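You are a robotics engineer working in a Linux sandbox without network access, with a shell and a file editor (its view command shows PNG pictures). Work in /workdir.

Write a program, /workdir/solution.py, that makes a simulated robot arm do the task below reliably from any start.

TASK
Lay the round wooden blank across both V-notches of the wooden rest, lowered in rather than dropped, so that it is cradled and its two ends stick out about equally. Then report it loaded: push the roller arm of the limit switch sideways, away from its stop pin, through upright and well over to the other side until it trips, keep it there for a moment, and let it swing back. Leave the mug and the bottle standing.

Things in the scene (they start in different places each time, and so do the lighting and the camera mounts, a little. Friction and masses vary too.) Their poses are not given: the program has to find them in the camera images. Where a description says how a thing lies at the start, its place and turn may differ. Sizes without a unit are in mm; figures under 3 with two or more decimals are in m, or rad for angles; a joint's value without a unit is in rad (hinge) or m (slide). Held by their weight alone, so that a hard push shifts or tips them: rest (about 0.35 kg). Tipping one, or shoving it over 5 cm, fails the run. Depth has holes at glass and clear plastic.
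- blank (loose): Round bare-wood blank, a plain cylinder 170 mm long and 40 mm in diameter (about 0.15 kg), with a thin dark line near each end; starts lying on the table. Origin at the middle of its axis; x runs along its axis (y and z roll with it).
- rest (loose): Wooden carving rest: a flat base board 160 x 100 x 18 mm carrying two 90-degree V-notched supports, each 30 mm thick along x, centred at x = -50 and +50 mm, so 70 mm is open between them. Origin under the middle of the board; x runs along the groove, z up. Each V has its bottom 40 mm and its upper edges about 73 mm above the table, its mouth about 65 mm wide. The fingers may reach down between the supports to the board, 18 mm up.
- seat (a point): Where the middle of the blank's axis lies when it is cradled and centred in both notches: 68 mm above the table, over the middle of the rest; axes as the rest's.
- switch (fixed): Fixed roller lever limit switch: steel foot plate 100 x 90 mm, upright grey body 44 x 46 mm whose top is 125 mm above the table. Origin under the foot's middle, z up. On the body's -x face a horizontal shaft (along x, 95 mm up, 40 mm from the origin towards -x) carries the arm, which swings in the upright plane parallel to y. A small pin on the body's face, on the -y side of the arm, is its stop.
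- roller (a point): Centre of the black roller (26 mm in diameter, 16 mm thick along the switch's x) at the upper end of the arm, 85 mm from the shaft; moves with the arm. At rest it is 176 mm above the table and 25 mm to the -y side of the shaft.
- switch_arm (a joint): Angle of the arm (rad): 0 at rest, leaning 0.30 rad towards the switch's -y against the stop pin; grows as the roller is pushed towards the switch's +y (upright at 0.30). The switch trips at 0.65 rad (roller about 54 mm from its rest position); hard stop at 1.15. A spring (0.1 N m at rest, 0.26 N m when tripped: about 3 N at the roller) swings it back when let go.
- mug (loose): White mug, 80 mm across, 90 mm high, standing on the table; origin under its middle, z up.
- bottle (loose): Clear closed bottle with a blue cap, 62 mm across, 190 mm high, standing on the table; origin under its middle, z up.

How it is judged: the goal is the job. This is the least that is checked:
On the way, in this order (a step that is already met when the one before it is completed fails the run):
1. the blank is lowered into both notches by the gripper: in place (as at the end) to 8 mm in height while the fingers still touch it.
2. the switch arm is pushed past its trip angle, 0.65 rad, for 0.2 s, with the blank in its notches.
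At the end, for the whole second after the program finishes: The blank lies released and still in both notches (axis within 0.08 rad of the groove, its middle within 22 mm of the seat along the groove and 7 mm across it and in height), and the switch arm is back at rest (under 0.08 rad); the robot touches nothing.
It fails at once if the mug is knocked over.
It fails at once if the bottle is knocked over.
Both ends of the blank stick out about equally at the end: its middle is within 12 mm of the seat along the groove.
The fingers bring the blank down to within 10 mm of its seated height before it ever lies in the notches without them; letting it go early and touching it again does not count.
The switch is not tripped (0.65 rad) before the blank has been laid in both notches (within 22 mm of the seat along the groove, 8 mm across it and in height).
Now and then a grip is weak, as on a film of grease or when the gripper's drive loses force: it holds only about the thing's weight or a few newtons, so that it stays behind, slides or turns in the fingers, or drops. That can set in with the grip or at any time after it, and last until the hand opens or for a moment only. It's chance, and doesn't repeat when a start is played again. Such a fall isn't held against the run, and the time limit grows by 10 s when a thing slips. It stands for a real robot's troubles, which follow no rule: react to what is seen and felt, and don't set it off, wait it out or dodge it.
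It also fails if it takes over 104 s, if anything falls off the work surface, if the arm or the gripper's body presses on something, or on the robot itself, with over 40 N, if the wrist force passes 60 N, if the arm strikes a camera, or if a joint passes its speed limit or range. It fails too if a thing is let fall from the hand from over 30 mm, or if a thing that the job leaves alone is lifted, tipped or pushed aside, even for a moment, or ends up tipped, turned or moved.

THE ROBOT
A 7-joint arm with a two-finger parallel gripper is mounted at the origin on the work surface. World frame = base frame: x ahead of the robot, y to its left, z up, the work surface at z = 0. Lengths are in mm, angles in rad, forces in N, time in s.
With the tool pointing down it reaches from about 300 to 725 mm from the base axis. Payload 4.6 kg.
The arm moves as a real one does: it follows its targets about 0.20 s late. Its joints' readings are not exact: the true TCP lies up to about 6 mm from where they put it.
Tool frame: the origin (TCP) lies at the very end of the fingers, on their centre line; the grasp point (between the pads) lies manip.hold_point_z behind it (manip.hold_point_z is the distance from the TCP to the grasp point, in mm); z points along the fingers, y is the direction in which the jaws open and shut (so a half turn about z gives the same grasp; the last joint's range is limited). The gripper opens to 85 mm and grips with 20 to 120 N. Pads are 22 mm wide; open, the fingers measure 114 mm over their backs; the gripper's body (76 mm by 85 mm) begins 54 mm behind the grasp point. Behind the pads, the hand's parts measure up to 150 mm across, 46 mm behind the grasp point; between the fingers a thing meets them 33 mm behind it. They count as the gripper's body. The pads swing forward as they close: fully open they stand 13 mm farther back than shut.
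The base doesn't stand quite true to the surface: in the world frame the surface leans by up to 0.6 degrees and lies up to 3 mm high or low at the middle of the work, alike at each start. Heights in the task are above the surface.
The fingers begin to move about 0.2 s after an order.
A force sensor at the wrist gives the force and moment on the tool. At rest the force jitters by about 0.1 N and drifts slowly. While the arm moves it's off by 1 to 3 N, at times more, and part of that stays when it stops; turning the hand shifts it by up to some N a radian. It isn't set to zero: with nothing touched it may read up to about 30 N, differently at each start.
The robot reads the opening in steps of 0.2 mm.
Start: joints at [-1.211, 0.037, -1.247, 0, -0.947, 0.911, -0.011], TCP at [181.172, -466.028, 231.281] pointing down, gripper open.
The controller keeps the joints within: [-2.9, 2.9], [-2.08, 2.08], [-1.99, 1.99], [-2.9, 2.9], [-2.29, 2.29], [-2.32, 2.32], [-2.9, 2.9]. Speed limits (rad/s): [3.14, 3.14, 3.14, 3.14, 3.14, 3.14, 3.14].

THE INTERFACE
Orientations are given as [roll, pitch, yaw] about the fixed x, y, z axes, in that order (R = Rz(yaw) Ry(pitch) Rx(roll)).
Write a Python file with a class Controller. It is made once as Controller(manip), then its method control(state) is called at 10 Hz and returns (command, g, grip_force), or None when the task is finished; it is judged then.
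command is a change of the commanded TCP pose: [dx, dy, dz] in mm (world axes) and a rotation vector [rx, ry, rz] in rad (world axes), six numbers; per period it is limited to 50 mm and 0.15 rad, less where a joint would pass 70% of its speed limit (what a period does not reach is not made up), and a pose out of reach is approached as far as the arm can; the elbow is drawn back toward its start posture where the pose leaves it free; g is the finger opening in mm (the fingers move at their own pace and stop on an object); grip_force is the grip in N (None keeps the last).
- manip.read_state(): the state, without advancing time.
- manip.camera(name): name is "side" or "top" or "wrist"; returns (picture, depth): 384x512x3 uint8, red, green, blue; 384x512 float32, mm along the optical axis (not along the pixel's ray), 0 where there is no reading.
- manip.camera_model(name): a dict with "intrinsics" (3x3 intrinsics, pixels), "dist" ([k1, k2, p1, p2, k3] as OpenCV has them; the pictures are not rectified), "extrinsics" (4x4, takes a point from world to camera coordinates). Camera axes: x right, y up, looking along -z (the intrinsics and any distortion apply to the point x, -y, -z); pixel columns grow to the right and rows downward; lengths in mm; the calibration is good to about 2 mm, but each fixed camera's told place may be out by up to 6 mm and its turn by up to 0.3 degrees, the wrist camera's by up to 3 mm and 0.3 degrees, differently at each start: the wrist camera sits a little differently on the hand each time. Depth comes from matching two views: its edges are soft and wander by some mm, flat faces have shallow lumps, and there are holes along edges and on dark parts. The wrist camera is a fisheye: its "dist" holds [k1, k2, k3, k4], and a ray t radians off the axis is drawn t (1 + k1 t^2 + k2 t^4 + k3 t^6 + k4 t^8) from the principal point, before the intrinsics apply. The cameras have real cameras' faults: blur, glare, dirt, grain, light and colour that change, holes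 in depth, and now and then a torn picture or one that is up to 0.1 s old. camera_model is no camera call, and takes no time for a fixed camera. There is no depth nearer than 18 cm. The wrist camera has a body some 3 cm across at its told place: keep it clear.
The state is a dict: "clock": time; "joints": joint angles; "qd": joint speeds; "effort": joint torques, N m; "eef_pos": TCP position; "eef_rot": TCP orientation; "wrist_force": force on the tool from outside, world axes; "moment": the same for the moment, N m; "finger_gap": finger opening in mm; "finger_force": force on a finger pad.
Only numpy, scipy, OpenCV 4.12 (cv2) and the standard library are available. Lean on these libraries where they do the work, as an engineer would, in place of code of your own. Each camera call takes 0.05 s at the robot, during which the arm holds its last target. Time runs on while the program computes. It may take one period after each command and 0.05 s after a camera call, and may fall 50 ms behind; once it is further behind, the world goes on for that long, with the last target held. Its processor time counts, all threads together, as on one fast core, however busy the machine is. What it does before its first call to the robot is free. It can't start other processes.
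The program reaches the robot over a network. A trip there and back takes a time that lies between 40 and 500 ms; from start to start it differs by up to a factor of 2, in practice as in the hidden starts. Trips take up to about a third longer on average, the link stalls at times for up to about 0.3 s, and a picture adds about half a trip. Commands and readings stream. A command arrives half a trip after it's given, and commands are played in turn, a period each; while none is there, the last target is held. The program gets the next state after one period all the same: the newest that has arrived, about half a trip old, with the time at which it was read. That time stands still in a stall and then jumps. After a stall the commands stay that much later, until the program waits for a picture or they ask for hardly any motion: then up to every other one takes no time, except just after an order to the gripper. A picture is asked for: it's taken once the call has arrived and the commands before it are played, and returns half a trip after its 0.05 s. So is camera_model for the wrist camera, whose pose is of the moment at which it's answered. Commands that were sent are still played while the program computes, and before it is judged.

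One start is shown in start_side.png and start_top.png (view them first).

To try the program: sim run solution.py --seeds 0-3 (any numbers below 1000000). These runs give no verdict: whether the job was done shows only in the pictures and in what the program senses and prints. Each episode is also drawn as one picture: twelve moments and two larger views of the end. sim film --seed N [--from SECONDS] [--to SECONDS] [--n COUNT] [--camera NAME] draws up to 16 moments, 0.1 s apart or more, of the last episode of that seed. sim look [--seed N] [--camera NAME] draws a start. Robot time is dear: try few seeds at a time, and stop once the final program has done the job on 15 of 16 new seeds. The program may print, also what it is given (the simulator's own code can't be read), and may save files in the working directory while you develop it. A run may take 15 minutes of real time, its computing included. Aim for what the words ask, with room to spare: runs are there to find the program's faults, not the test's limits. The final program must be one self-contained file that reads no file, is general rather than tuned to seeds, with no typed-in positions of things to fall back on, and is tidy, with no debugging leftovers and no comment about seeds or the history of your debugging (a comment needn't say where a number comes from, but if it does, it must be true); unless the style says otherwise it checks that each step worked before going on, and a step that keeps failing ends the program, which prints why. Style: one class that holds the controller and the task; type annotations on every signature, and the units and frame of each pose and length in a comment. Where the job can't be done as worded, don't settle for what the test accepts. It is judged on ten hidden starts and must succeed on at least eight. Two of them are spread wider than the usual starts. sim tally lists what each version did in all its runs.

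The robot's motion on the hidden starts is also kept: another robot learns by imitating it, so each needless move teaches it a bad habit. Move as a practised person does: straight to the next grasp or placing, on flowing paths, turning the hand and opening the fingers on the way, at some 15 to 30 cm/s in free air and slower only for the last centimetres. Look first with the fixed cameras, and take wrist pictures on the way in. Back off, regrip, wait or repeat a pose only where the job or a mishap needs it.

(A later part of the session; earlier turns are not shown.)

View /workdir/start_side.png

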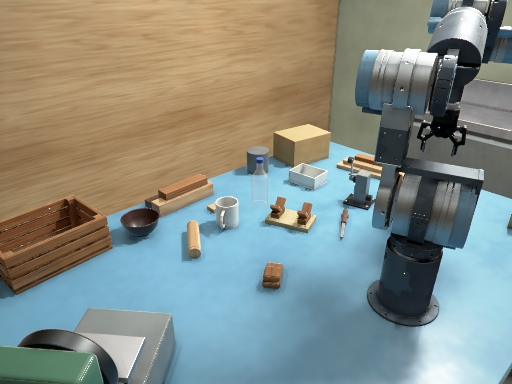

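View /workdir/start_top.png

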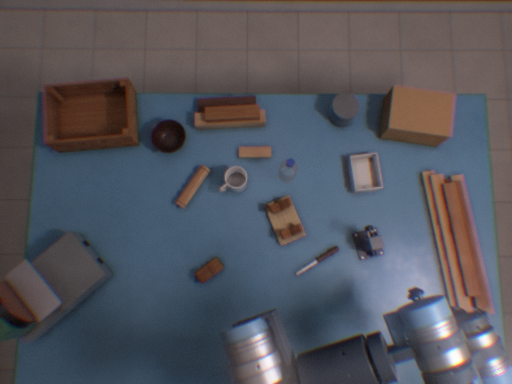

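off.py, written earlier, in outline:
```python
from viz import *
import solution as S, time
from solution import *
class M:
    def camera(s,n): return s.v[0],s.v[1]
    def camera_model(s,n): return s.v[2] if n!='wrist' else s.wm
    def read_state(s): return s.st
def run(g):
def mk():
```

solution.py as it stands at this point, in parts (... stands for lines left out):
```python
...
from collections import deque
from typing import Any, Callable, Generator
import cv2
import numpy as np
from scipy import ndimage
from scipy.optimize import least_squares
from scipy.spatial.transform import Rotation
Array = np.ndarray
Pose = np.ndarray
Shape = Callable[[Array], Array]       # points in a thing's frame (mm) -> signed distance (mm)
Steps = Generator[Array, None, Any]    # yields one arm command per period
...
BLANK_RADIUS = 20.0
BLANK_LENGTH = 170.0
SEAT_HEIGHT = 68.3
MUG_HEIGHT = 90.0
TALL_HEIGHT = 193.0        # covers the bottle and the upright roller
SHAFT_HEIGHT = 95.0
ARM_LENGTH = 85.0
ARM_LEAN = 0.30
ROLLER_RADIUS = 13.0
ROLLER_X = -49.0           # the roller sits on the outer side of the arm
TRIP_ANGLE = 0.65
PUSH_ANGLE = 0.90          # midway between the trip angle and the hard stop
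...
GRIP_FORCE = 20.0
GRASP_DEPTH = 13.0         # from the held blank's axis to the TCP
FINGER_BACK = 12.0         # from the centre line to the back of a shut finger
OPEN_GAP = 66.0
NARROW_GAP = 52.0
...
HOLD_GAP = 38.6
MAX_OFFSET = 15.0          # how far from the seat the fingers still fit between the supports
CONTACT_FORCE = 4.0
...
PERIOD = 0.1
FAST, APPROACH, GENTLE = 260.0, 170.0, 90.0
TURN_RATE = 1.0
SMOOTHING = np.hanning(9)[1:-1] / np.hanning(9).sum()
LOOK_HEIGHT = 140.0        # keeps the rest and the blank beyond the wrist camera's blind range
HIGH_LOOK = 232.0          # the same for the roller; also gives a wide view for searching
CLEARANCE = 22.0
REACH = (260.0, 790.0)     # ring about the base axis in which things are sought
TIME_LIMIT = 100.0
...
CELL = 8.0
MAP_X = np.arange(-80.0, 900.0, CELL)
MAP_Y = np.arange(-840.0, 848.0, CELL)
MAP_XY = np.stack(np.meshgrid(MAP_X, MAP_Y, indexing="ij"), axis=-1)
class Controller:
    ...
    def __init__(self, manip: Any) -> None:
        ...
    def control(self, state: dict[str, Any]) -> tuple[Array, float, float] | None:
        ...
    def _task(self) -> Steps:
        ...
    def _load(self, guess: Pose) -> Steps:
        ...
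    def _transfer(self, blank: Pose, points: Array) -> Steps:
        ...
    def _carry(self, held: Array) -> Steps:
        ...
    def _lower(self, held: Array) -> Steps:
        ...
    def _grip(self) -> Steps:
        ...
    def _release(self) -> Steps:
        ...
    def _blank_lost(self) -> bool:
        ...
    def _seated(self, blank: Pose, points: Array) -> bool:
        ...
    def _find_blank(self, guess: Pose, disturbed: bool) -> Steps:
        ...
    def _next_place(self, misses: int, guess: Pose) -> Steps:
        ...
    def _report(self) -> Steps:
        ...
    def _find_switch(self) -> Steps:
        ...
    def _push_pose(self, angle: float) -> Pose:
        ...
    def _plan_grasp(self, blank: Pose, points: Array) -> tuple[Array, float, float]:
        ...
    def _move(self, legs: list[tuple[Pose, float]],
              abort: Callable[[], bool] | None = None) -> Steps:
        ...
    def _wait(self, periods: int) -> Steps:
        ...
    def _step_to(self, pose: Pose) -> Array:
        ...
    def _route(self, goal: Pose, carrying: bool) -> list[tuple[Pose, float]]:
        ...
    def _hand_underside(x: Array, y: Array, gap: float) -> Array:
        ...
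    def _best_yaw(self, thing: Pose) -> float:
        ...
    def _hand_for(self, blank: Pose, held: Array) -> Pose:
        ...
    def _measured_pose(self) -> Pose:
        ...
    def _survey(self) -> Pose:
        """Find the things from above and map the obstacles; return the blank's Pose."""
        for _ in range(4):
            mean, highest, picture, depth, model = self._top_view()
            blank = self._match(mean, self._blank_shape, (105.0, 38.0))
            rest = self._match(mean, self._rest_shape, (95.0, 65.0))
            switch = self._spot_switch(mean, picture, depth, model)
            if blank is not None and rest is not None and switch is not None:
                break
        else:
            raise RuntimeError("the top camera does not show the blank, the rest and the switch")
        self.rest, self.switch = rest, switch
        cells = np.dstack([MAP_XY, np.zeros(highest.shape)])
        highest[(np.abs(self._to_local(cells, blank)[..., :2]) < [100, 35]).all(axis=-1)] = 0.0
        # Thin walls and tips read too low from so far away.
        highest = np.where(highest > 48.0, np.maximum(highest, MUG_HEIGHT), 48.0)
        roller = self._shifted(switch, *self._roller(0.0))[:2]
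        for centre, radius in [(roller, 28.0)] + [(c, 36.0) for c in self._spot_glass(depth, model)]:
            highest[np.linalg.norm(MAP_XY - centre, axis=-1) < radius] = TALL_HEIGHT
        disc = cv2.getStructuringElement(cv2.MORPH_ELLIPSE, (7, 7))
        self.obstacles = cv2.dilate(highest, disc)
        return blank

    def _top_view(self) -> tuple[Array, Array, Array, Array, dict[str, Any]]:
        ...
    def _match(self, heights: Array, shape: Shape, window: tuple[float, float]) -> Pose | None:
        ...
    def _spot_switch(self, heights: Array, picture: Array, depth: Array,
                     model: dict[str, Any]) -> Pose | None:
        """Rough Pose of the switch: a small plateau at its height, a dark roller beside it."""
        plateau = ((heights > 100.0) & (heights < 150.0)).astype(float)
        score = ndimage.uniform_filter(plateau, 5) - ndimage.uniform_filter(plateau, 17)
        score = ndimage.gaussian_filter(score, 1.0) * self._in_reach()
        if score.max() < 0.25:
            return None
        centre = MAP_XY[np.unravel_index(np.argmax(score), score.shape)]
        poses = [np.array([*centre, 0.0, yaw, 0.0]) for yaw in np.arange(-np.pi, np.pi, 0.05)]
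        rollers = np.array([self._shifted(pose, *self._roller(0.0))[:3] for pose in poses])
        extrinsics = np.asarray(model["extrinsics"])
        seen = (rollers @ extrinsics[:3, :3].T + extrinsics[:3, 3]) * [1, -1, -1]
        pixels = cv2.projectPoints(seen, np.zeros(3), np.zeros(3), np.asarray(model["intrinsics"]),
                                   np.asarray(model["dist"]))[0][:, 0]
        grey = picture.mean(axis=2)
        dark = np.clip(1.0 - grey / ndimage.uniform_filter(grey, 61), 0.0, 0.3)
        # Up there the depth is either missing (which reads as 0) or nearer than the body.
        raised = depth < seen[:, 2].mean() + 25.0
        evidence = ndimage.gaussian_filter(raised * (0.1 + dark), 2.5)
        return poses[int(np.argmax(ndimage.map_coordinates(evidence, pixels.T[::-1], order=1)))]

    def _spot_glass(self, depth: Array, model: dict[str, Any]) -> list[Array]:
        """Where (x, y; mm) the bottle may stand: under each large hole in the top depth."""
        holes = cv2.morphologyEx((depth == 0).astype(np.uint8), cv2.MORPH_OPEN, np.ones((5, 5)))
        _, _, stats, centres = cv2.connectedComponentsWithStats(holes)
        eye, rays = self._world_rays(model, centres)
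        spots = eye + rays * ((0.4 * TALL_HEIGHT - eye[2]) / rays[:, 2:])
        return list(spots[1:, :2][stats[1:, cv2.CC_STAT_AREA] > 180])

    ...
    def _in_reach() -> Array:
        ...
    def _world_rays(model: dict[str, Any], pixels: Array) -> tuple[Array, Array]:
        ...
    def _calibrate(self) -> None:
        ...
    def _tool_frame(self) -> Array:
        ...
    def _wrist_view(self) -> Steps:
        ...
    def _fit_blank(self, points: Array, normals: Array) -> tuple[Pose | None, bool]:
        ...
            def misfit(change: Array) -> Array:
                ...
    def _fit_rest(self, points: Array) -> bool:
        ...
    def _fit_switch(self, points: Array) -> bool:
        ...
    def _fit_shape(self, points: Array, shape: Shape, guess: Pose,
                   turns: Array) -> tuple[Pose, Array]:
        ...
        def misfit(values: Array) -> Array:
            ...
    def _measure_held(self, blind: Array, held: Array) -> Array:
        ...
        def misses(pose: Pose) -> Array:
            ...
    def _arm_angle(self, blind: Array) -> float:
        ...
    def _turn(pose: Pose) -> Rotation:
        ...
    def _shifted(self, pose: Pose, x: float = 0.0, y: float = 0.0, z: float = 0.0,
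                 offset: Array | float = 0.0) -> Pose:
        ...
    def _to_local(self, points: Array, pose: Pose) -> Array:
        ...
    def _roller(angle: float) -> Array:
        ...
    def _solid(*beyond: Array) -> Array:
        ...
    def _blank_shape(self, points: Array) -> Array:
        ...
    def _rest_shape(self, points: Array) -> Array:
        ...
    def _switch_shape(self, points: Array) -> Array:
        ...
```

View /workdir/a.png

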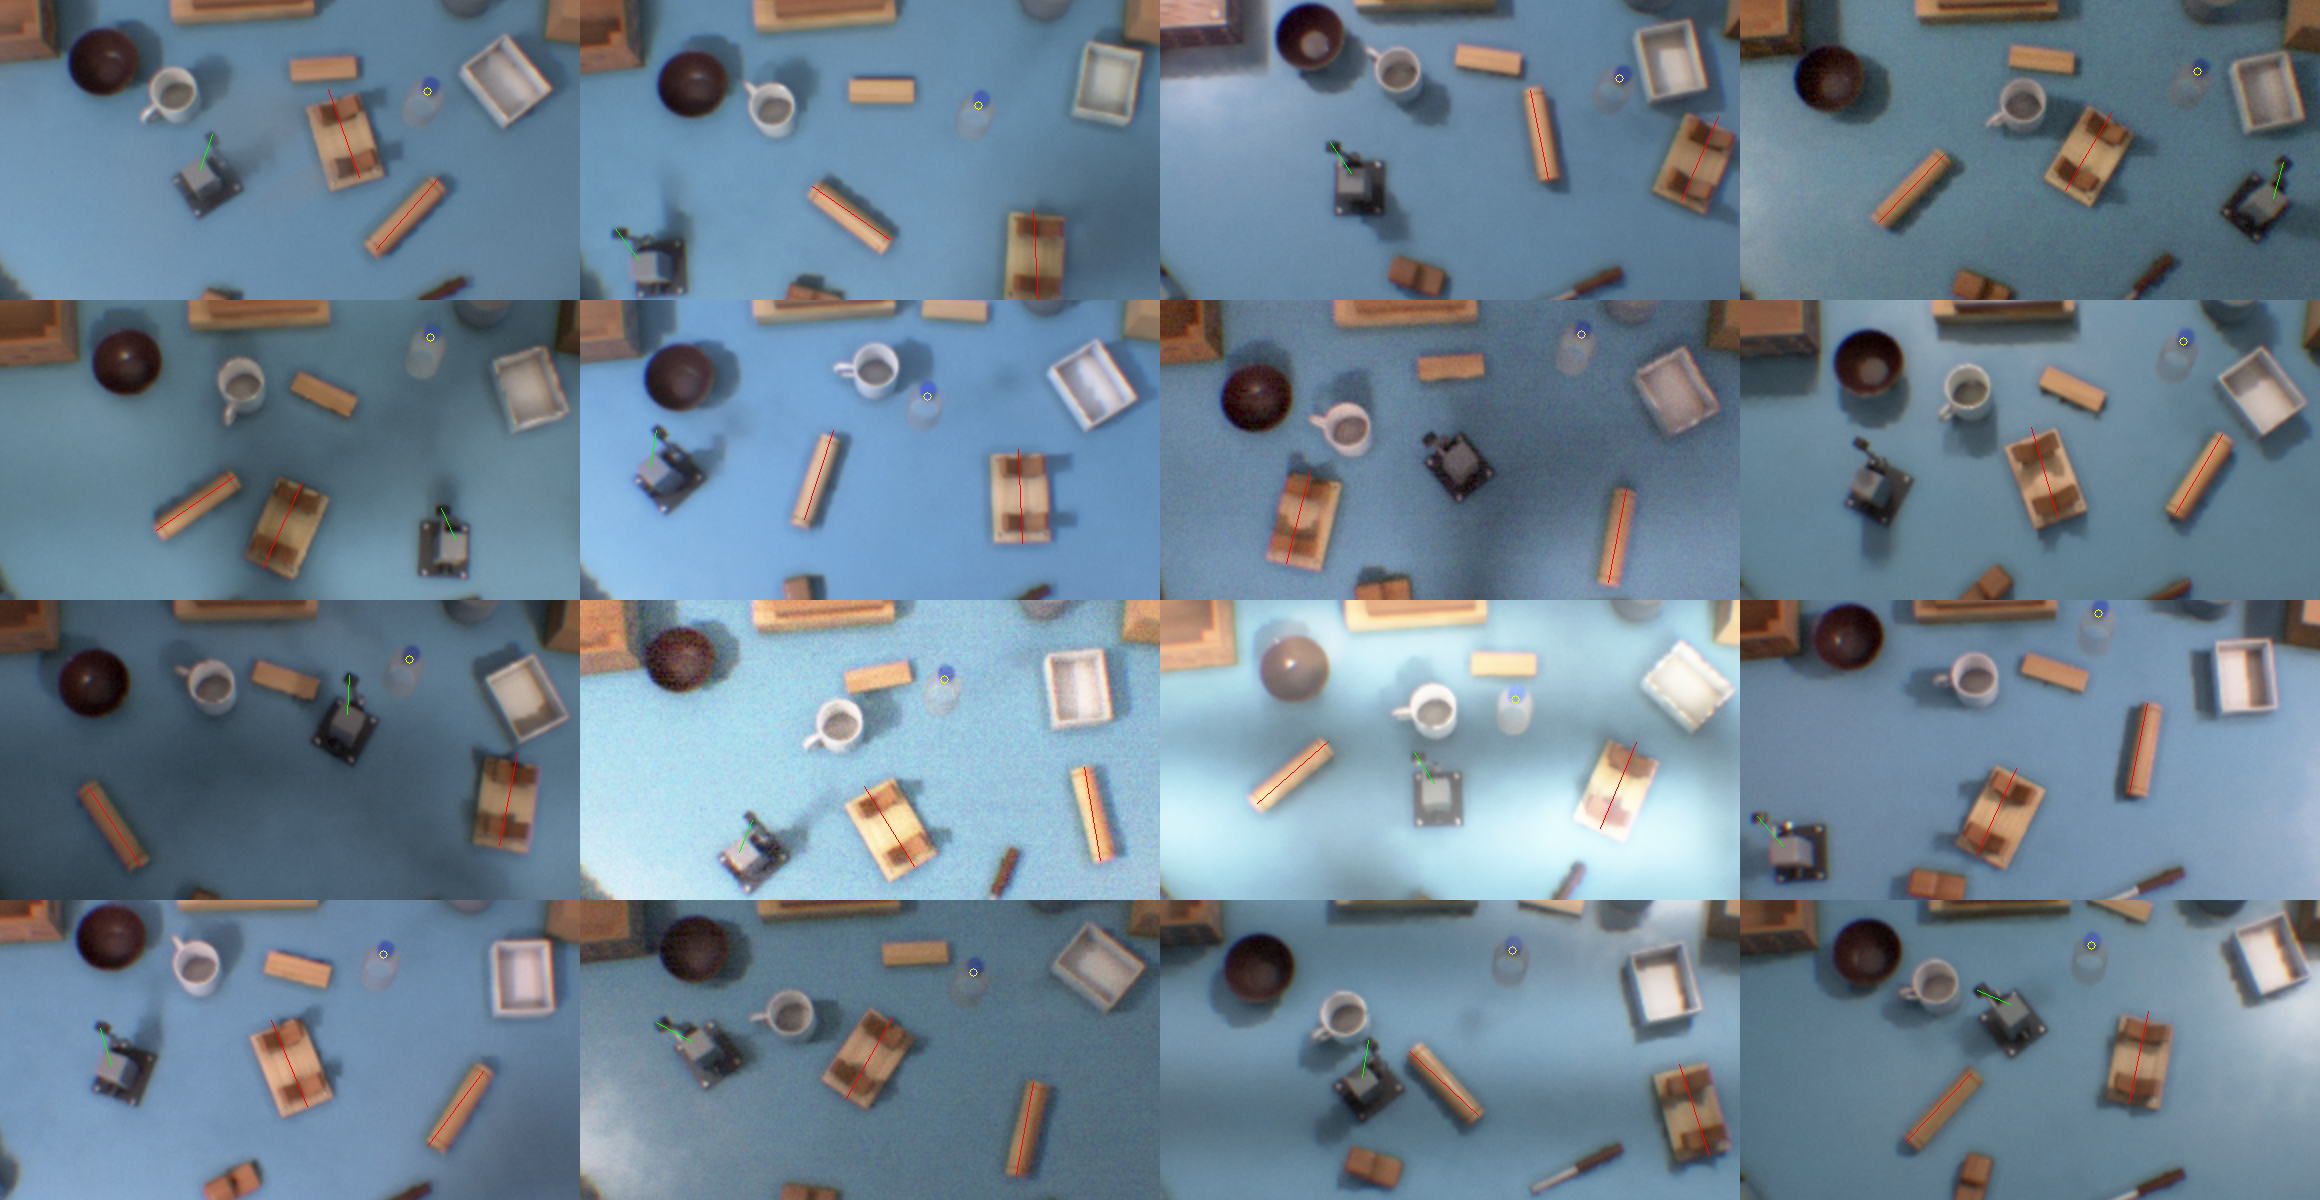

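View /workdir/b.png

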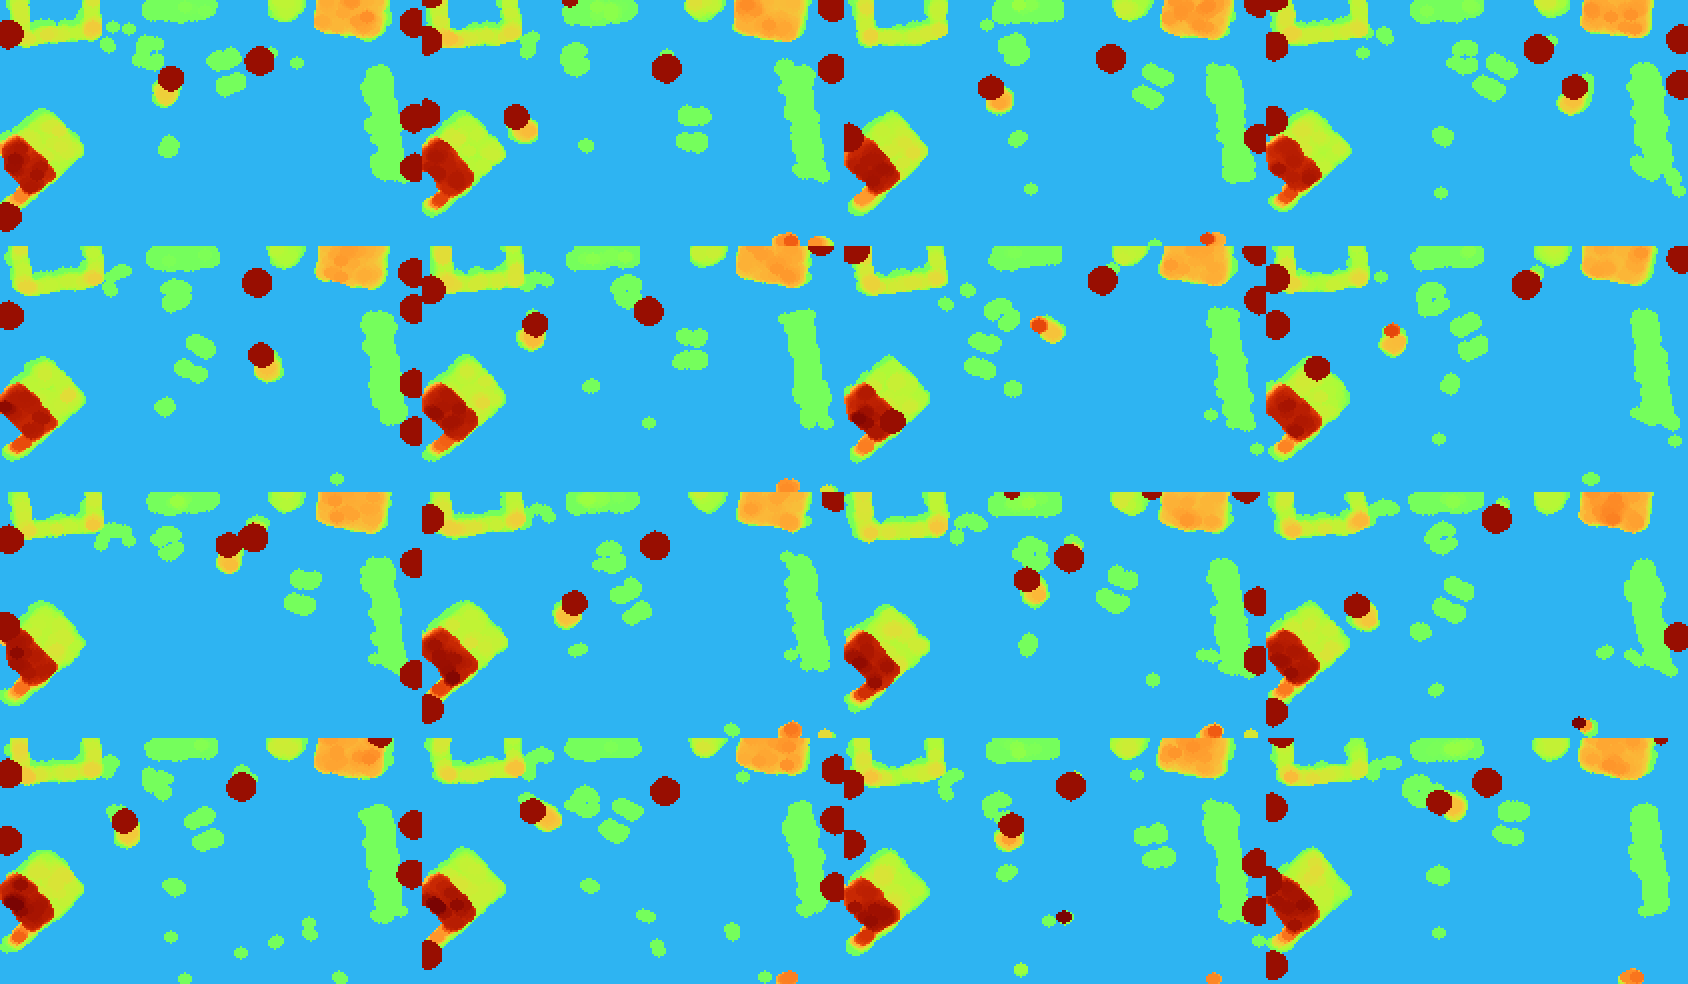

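```bash
cd /workdir; python3 - <<'E'
s=open('solution.py').read()
def rep(a,b):
    global s
    assert s.count(a)==1,a
    s=s.replace(a,b)
rep('''        plateau = ((heights > 100.0) & (heights < 150.0)).astype(float)
        score = ndimage.uniform_filter(plateau, 5) - ndimage.uniform_filter(plateau, 17)
        score = ndimage.gaussian_filter(score, 1.0) * self._in_reach()
        if score.max() < 0.25:
''','''        body = ndimage.gaussian_filter(heights * (heights < 150.0), 2.0)
        score = (body - 1.5 * ndimage.uniform_filter(heights, 21)) * self._in_reach()
        if score.max() < 35.0:
''')
rep("a small plateau at its height","a lone post of its height")
rep('''        cells = np.dstack([MAP_XY, np.zeros(highest.shape)])
        highest[(np.abs(self._to_local(cells, blank)[..., :2]) < [100, 35]).all(axis=-1)] = 0.0
        # Thin walls and tips read too low from so far away.
        highest = np.where(highest > 48.0, np.maximum(highest, MUG_HEIGHT), 48.0)
''','''        # Thin walls hardly show from so far away, so every route clears the mug's height.
        highest = np.maximum(highest, MUG_HEIGHT)
''')
rep("0.4 * TALL_HEIGHT","0.3 * TALL_HEIGHT")
rep("order=0)\n            pose[2]","order=0, mode=\"nearest\")\n            pose[2]")
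open('solution.py','w').write(s)
E
cat > o2.py <<'E'
from off import *
c,m=mk()
for f in sorted(glob.glob('data/g*')):
    d=pickle.load(open(f,'rb'))
    for v in d['top'][:2]:
        m.v=v; c._survey(); h=c._top_view()[0]
        sc=(ndimage.gaussian_filter(h*(h<150),2.)-1.5*ndimage.uniform_filter(h,21))*c._in_reach()
        a=sc.max(); sc[np.linalg.norm(MAP_XY-c.switch[:2],axis=-1)<70]=0
        print(c.switch,round(a),round(sc.max()),MAP_XY[np.unravel_index(sc.argmax(),sc.shape)],end=' | ')
    print()
E
python3 o2.py
cat > dev_tail.py <<'E'

import pickle, os
np.set_printoptions(precision=2,suppress=True,linewidth=160)
Base=Controller
class Cam:
    def __init__(s,m): s.m=m; s.pics=[]; s.hold_point_z=m.hold_point_z
    def camera(s,n):
        r=s.m.camera(n); s.pics.append((n,*r,s.m.read_state(),s.m.camera_model(n) if n!='wrist' else None)); return r
    def camera_model(s,n): return s.m.camera_model(n)
    def read_state(s): return s.m.read_state()
class Controller(Base):
    def __init__(s,m): super().__init__(Cam(m)); s.log=[]; s.name=None
    def control(s,st):
        r=super().control(st); s.log.append((st,s.target.copy(),s.gap))
        if r is None:
            print('saved',s.name); pickle.dump((s.log,s.manip.pics),open(f'/workdir/data/r{s.name}.pkl','wb'))
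        return r
    def _survey(s):
        b=super()._survey(); s.name=f'{int(b[0])}_{int(b[1])}_{int(s.rest[1])}'; print('top',b,s.rest,s.switch); return b
    def _fit_blank(s,*a):
        r=super()._fit_blank(*a); print(round(s.state['clock'],1),'blank',r,'qd',abs(s.state['qd']).max().round(3)); return r
    def _plan_grasp(s,*a):
        r=super()._plan_grasp(*a); print('  grasp',r); return r
    def _fit_rest(s,*a):
        r=super()._fit_rest(*a); print('  rest',r,s.rest); return r
    def _fit_switch(s,*a):
        r=super()._fit_switch(*a); print(round(s.state['clock'],1),'switch',r,s.switch); return r
    def _measure_held(s,*a):
        r=super()._measure_held(*a); print(round(s.state['clock'],1),'held',r); return r
    def _lower(s,held):
        n=len(s.log); f0=s.state['wrist_force'].copy(); r=yield from super()._lower(held); s.low=(n,f0,s.rest[2]+SEAT_HEIGHT+held[2]); return r
    def _seated(s,*a):
        n,f0,z=s.low; L=[(l[0]['eef_pos'][2]-z,l[0]['wrist_force']-f0) for l in s.log[n:]]
        c=[round(h,1) for h,f in L if f[2]>3 and h<30]; print('  contact at',c[:1],'lowest',round(min(h for h,f in L),1),'peak',max((f for h,f in L),key=np.linalg.norm))
        return super()._seated(*a)
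E
cat solution.py dev_tail.py > dev.py; sim run dev.py --seeds 0-3
```

```text
[536.   184.     0.     2.21   0.  ] 66 28 [312. 176.] | [536.   184.     0.     2.16   0.  ] 67 26 [304. 176.] | 
[384.   440.     0.    -3.09   0.  ] 72 55 [ -80. -608.] | [384.   440.     0.     1.26   0.  ] 72 54 [ -72. -616.] | 
[504.   224.     0.    -2.99   0.  ] 74 41 [ 88. 768.] | [504.   224.     0.    -2.94   0.  ] 73 38 [ 88. 768.] | 
[ 496.   -384.      0.      2.56    0.  ] 68 30 [ 96. 768.] | [ 496.   -384.      0.      2.61    0.  ] 68 29 [ 96. 768.] | 
[ 416.   -232.      0.     -3.04    0.  ] 72 33 [ 88. 776.] | [ 416.   -224.      0.     -3.14    0.  ] 73 37 [ 88. 776.] | 
[536.   408.     0.     2.31   0.  ] 69 56 [ -80. -616.] | [536.   408.     0.     1.51   0.  ] 68 57 [ -72. -632.] | 
[560.    16.     0.    -2.44   0.  ] 62 27 [ 88. 768.] | [560.    16.     0.    -2.54   0.  ] 65 23 [512. 296.] | 
[512.   336.     0.     2.71   0.  ] 71 30 [ 80. 776.] | [512.   336.     0.     2.76   0.  ] 70 31 [ 80. 776.] | 
[632.   -72.     0.     2.71   0.  ] 67 30 [ 760. -184.] | [632.   -72.     0.     2.66   0.  ] 67 27 [ 88. 776.] | 
[408.   264.     0.     2.11   0.  ] 68 48 [ -56. -632.] | [416.   256.     0.     2.31   0.  ] 68 49 [ -56. -624.] | 
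[504.    80.     0.    -2.99   0.  ] 67 51 [ -72. -624.] | [504.    80.     0.    -2.99   0.  ] 71 47 [ -72. -624.] | 
[400.   448.     0.    -2.99   0.  ] 71 26 [ 88. 776.] | [400.   448.     0.    -2.99   0.  ] 65 24 [344. 224.] | 
[520.   336.     0.     2.91   0.  ] 63 30 [ 88. 776.] | [520.   336.     0.     2.86   0.  ] 64 26 [ 88. 776.] | 
[584.   352.     0.    -2.49   0.  ] 70 26 [ -64. -616.] | [584.   344.     0.    -2.49   0.  ] 71 34 [ -64. -624.] | 
[496.   184.     0.     2.46   0.  ] 69 31 [ 80. 784.] | [496.   184.     0.     2.36   0.  ] 67 32 [ 88. 768.] | 
[632.    96.     0.    -2.24   0.  ] 70 45 [ -64. -616.] | [632.   104.     0.    -0.54   0.  ] 75 32 [ -56. -640.] | 
seed 0: stopped at 8.92 s: the force at the wrist passed 60 N (8.92 s, 0.23 s of it while the program computed)
  peaks (forces smoothed over 0.04 s; joint_speed as a share of its limit): {'wrist_N': 67.31, 'joint_speed': 0.28}
  printed:
    top [ 472.   -176.     20.     -0.73    0.  ] [616.   -64.     0.     0.21   0.  ] [528.   184.     0.     2.21   0.  ]
    3.6 blank (array([ 460.01, -170.06,   20.49,   -0.79,    0.01]), True) qd 0.004
      grasp (array([ -0.,   0., -13.]), 66.0, 0.0)
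seed 1: ran (27.67 s, 0.52 s of it while the program computed)
  peaks (forces smoothed over 0.04 s; joint_speed as a share of its limit): {'wrist_N': 17.53, 'joint_speed': 0.24}
  printed:
    top [464.    88.    20.     0.94   0.  ] [ 384. -240.    0.    0.    0.] [384.   440.     0.    -3.14   0.  ]
    5.1 blank (array([465.55,  75.7 ,  18.38,   0.9 ,   0.01]), True) qd 0.004
      grasp (array([ -0.,   0., -13.]), 66.0, 0.0)
      rest True [ 383.42 -250.3    -0.63   -0.12    0.  ]
    10.8 held [ -0.   0. -13.]
    15.8 blank (array([ 383.53, -248.52,   68.58,   -0.12,    0.01]), True) qd 0.005
      contact at [np.float64(0.5)] lowest -0.9 peak [-1.42  3.89 17.52]
      rest True [ 385.44 -248.65    0.17   -0.12    0.  ]
    Blank against the seat: [-1.9 -0.1  0.1] mm, 0.013 rad.
    20.4 switch True [381.2  422.09  -2.71  -3.05   0.  ]
    Switch arm held at 0.93 rad.
    26.1 switch True [380.52 420.73  -2.13  -3.03   0.  ]
    The blank is loaded and reported.
    saved 464_88_-240
seed 2: ran (26.93 s, 0.57 s of it while the program computed)
  peaks (forces smoothed over 0.04 s; joint_speed as a share of its limit): {'wrist_N': 12.69, 'joint_speed': 0.22}
  printed:
    top [520.   240.    20.    -0.73   0.  ] [592.   -80.     0.    -0.52   0.  ] [ 496.   -384.      0.      2.56    0.  ]
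    5.7 blank (array([505.5 , 245.82,  16.34,  -0.74,   0.  ]), True) qd 0.005
      grasp (array([ -0.,   0., -13.]), 66.0, 0.0)
      rest True [573.52 -74.03  -2.5   -0.54   0.  ]
    11.8 held [ -0.   0. -13.]
    16.6 blank (array([574.34, -74.91,  65.89,  -0.53,   0.01]), True) qd 0.004
      contact at [np.float64(1.1)] lowest -0.8 peak [1.54 2.22 6.02]
      rest True [572.73 -73.78  -2.61  -0.53   0.  ]
    Blank against the seat: [ 2.  -0.1  0.2] mm, 0.007 rad.
    19.5 switch True [ 483.6  -377.59   -2.36    8.75    0.  ]
    Switch arm held at 0.98 rad.
    25.4 switch True [ 483.78 -376.91   -1.83    8.75    0.  ]
    The blank is loaded and reported.
    saved 520_240_-80
seed 3: ran (39.09 s, 0.82 s of it while the program computed)
  peaks (forces smoothed over 0.04 s; joint_speed as a share of its limit): {'wrist_N': 16.18, 'joint_speed': 0.17}
  printed:
    top [ 608.   -104.     20.      0.21    0.  ] [ 560.   -392.      0.     -0.42    0.  ] [504.   224.     0.    -2.94   0.  ]
    4.1 blank (array([597.43, -99.33,  18.68,   0.19,   0.01]), True) qd 0.006
      grasp (array([ -0.,   0., -13.]), 66.0, 0.0)
    The blank slipped out of the fingers.
    9.6 blank (array([595.96, -98.96,  19.1 ,   0.19,   0.01]), True) qd 0.006
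    10.3 blank (array([595.43, -99.04,  18.73,   0.19,   0.01]), True) qd 0.003
      grasp (array([ -0.,   0., -13.]), 66.0, 0.0)
    The blank slipped out of the fingers.
    16.3 blank (array([594.28, -98.58,  19.11,   0.19,   0.01]), True) qd 0.005
    17.0 blank (array([595.68, -98.52,  18.82,   0.19,   0.01]), True) qd 0.006
      grasp (array([ -0.,   0., -13.]), 66.0, 0.0)
      rest True [ 550.88 -378.36   -1.36   -0.41    0.  ]
    23.4 held [ -0.   0. -13.]
    28.4 blank (array([ 552.36, -378.66,   67.99,   -0.41,    0.01]), True) qd 0.005
      contact at [np.float64(0.9)] lowest -0.6 peak [ 1.45  4.48 17.54]
      rest True [ 551.24 -378.31   -0.25   -0.41    0.  ]
    Blank against the seat: [ 1.2  0.1 -0.1] mm, 0.012 rad.
    32.3 switch True [490.78 227.83  -1.27   3.18   0.  ]
    Switch arm held at 0.97 rad.
    37.6 switch True [490.63 227.87  -0.73   3.18   0.  ]
    The blank is loaded and reported.
    saved 608_-104_-392
seed 0 drawn, picture: /workdir/pics/film_23_0.png
seed 1 drawn, picture: /workdir/pics/film_23_1.png
seed 2 drawn, picture: /workdir/pics/film_23_2.png
seed 3 drawn, picture: /workdir/pics/film_23_3.png
4 run
```

```bash
cd /workdir; sim film --seed 0 --from 6.6 --to 8.9 --n 16 --camera side; sim film --seed 0 --from 5.6 --to 8.9 --n 16 --camera wrist; cat > lg.py <<'E'
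import pickle,sys,numpy as np
np.set_printoptions(precision=1,suppress=True)
log,pics=pickle.load(open(sys.argv[1],'rb')); f0=log[0][0]['wrist_force']
for st,t,g in log:
    if float(sys.argv[2])<=st['clock']<=float(sys.argv[3]): print(round(st['clock'],2),t[:3],st['eef_pos'],st['wrist_force']-f0,g,round(st['finger_gap'],1),round(st['finger_force'],1))
E
python3 lg.py data/r608*.pkl 5.5 8; python3 lg.py data/r608*.pkl 12 14.8
```

```text
picture: /workdir/pics/part_0_0.png
picture: /workdir/pics/part_1_0.png
5.52 [597.3 -99.3  10.3] [598.9 -99.2  52.5] [-0.8  0.2 -0.5] 66.0 66.0 0.0
5.61 [597.3 -99.4   7.2] [598.5 -99.   43. ] [-0.3 -0.1  0.1] 66.0 66.0 0.0
5.7 [597.3 -99.4   6. ] [598.3 -99.   34.3] [-1.   0.7  0.3] 66.0 66.0 0.0
5.81 [597.3 -99.4   5.7] [598.1 -98.9  25. ] [-0.6 -0.  -0.3] 66.0 66.0 0.0
5.9 [597.3 -99.4   5.7] [597.9 -98.9  18.4] [-1.4  0.4 -0.2] 38.6 66.0 0.0
6.01 [597.3 -99.4   5.7] [597.8 -98.9  12.4] [-1.  -0.  -0.7] 38.6 66.0 0.0
6.11 [597.3 -99.4   5.7] [597.7 -98.9   8.9] [-0.5 -0.1  0.1] 38.6 66.0 0.0
6.19 [597.3 -99.4   5.7] [597.7 -98.9   7.2] [-0.3 -0.   0. ] 38.6 66.0 0.0
6.31 [597.3 -99.4   5.7] [597.8 -98.9   6.2] [-0.6  0.1  0. ] 38.6 66.0 0.0
6.41 [597.3 -99.4   5.7] [597.8 -98.9   5.9] [-0.2  0.2 -0.3] 38.6 59.0 0.0
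6.52 [597.3 -99.4   5.7] [597.9 -98.9   5.8] [-0.7 -0.1 -0. ] 38.6 42.9 0.0
6.62 [597.3 -99.4   6.3] [597.9 -99.    5.8] [-1.9  0.6 11.1] 38.6 39.3 19.4
6.69 [597.3 -99.4   9. ] [597.9 -99.    5.8] [-2.   0.7 11.1] 38.6 39.3 19.4
6.8 [597.3 -99.4  15.4] [598.  -99.    5.6] [-1.1  0.   2. ] 38.6 39.3 20.7
6.9 [597.3 -99.4  26. ] [598.  -99.    5.6] [-1.1  0.3  1.7] 38.6 39.3 20.8
7.0 [597.3 -99.4  40.3] [598.  -99.    5.5] [ 0.6 -0.1  1.9] 38.6 39.3 20.8
7.12 [597.3 -99.4  56.7] [597.5 -98.9   5.6] [-0.3  0.1 -2.3] 38.6 39.3 20.5
7.2 [597.3 -99.4  73.7] [597.  -98.8   7.5] [-0.7 -0.1 -2.5] 38.6 39.3 20.4
7.29 [ 597.3 -100.    91.1] [597.2 -98.8  12.7] [-0.9 -0.4 -2.8] 38.6 39.1 20.4
7.41 [ 597.4 -101.8  108.5] [597.6 -98.9  23.8] [-0.4  0.1 -1.2] 38.6 38.6 0.0
7.51 [ 597.5 -104.5  124.4] [597.9 -99.   36.7] [ 0.3 -0.  -1. ] 38.6 38.6 0.0
7.6 [ 597.6 -107.6  136.9] [598.  -99.   50.5] [-0.8 -0.2 -0.1] 38.6 38.6 0.0
7.71 [ 597.8 -110.2  144.8] [598.2 -99.   68.1] [-0.7 -0.3 -0.4] 38.6 38.6 0.0
7.82 [ 597.8 -111.6  148.5] [598.2 -99.6  86.5] [-1.  -0.9  0.3] 38.6 38.6 0.0
7.89 [ 597.8 -112.   149.3] [ 598.3 -100.7   99.2] [-0.8 -0.4  1. ] 38.6 38.6 0.0
12.03 [595.4 -99.   17.9] [596.3 -99.4  73.4] [-0.3 -0.3 -0.6] 66.0 66.0 0.0
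12.12 [595.3 -99.1  12. ] [596.1 -99.2  60.5] [-0.4  0.1  0.2] 66.0 66.0 0.0
12.22 [595.3 -99.1   8.2] [595.9 -99.1  49.3] [-1.  -0.1  0.4] 66.0 66.0 0.0
12.32 [595.3 -99.1   6.3] [595.8 -99.   40. ] [-0.7  0.3 -0.2] 66.0 66.0 0.0
12.4 [595.3 -99.1   5.8] [595.7 -99.1  32.3] [-0.3  0.1  0.4] 66.0 66.0 0.0
12.52 [595.3 -99.1   5.7] [595.5 -99.   22.7] [-0.4 -0.5 -0.1] 66.0 66.0 0.0
12.62 [595.3 -99.1   5.7] [595.3 -99.   15.5] [-0.6 -0.5 -0.4] 38.6 66.0 0.0
12.71 [595.3 -99.1   5.7] [595.2 -99.   11.5] [-0.4  0.5 -0.3] 38.6 66.0 0.0
12.82 [595.3 -99.1   5.7] [595.2 -99.    8.1] [-0.5 -0.1 -0.3] 38.6 66.0 0.0
12.91 [595.3 -99.1   5.7] [595.2 -99.    6.9] [-0.3  0.3 -0.3] 38.6 66.0 0.0
12.99 [595.3 -99.1   5.7] [595.2 -99.    6.3] [-0.4  0.1 -0.3] 38.6 66.0 0.0
13.08 [595.3 -99.1   5.7] [595.2 -99.    6. ] [-0.5 -0.  -0.3] 38.6 66.0 0.0
13.22 [595.3 -99.1   5.7] [595.3 -99.    5.8] [-0.6  0.1 -0.2] 38.6 46.6 0.0
13.32 [595.3 -99.1   6.4] [595.4 -99.    5.8] [-2.1  0.9 12.3] 38.6 39.3 19.1
13.42 [595.3 -99.1   9.1] [595.4 -99.    5.8] [-2.   1.1 12.8] 38.6 39.3 19.2
13.53 [595.3 -99.1  15.5] [595.5 -99.    5.7] [-1.   0.2  1.6] 38.6 39.3 20.6
13.62 [595.3 -99.1  26.1] [595.5 -99.    5.6] [-0.2 -0.1  0.7] 38.6 39.6 10.1
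13.72 [595.3 -99.1  40.4] [595.3 -99.    5.5] [-0.   0.1  0.5] 38.6 39.6 9.9
13.82 [595.3 -99.1  56.7] [594.9 -98.9   5.5] [-0.3 -0.4 -1.2] 38.6 39.6 9.7
13.9 [595.3 -99.1  73.8] [594.7 -98.9   6.9] [-0.6 -0.3 -1.6] 38.6 39.6 9.5
13.99 [595.3 -99.8  91.1] [594.7 -98.9  11.2] [-1.   0.  -1.2] 38.6 39.6 8.6
14.1 [ 595.4 -101.9  109.4] [595.  -99.   20.2] [-1.4  0.4 -0. ] 38.6 38.8 2.0
14.22 [ 595.6 -106.   128.3] [595.3 -99.   35.5] [-0.4 -0.8 -0.4] 38.6 38.6 0.0
14.3 [ 595.9 -111.5  145.8] [595.4 -99.1  46.6] [-0.   0.6 -0.4] 38.6 38.6 0.0
14.41 [ 596.2 -116.7  159.7] [595.6 -99.1  64. ] [-0.2  0.  -0.3] 38.6 38.6 0.0
14.51 [ 596.4 -120.5  168.3] [595.6 -99.7  80.9] [-0.9  0.8 -0.5] 38.6 38.6 0.0
14.61 [ 596.5 -122.3  172.1] [ 595.7 -101.3   98.6] [-0.5 -0.6 -0.3] 38.6 38.6 0.0
14.72 [ 596.5 -122.7  173. ] [ 595.9 -104.8  118.3] [-1.4  0.3  0.2] 38.6 38.6 0.0
```

View /workdir/pics/part_0_0.png

View /workdir/pics/part_1_0.png

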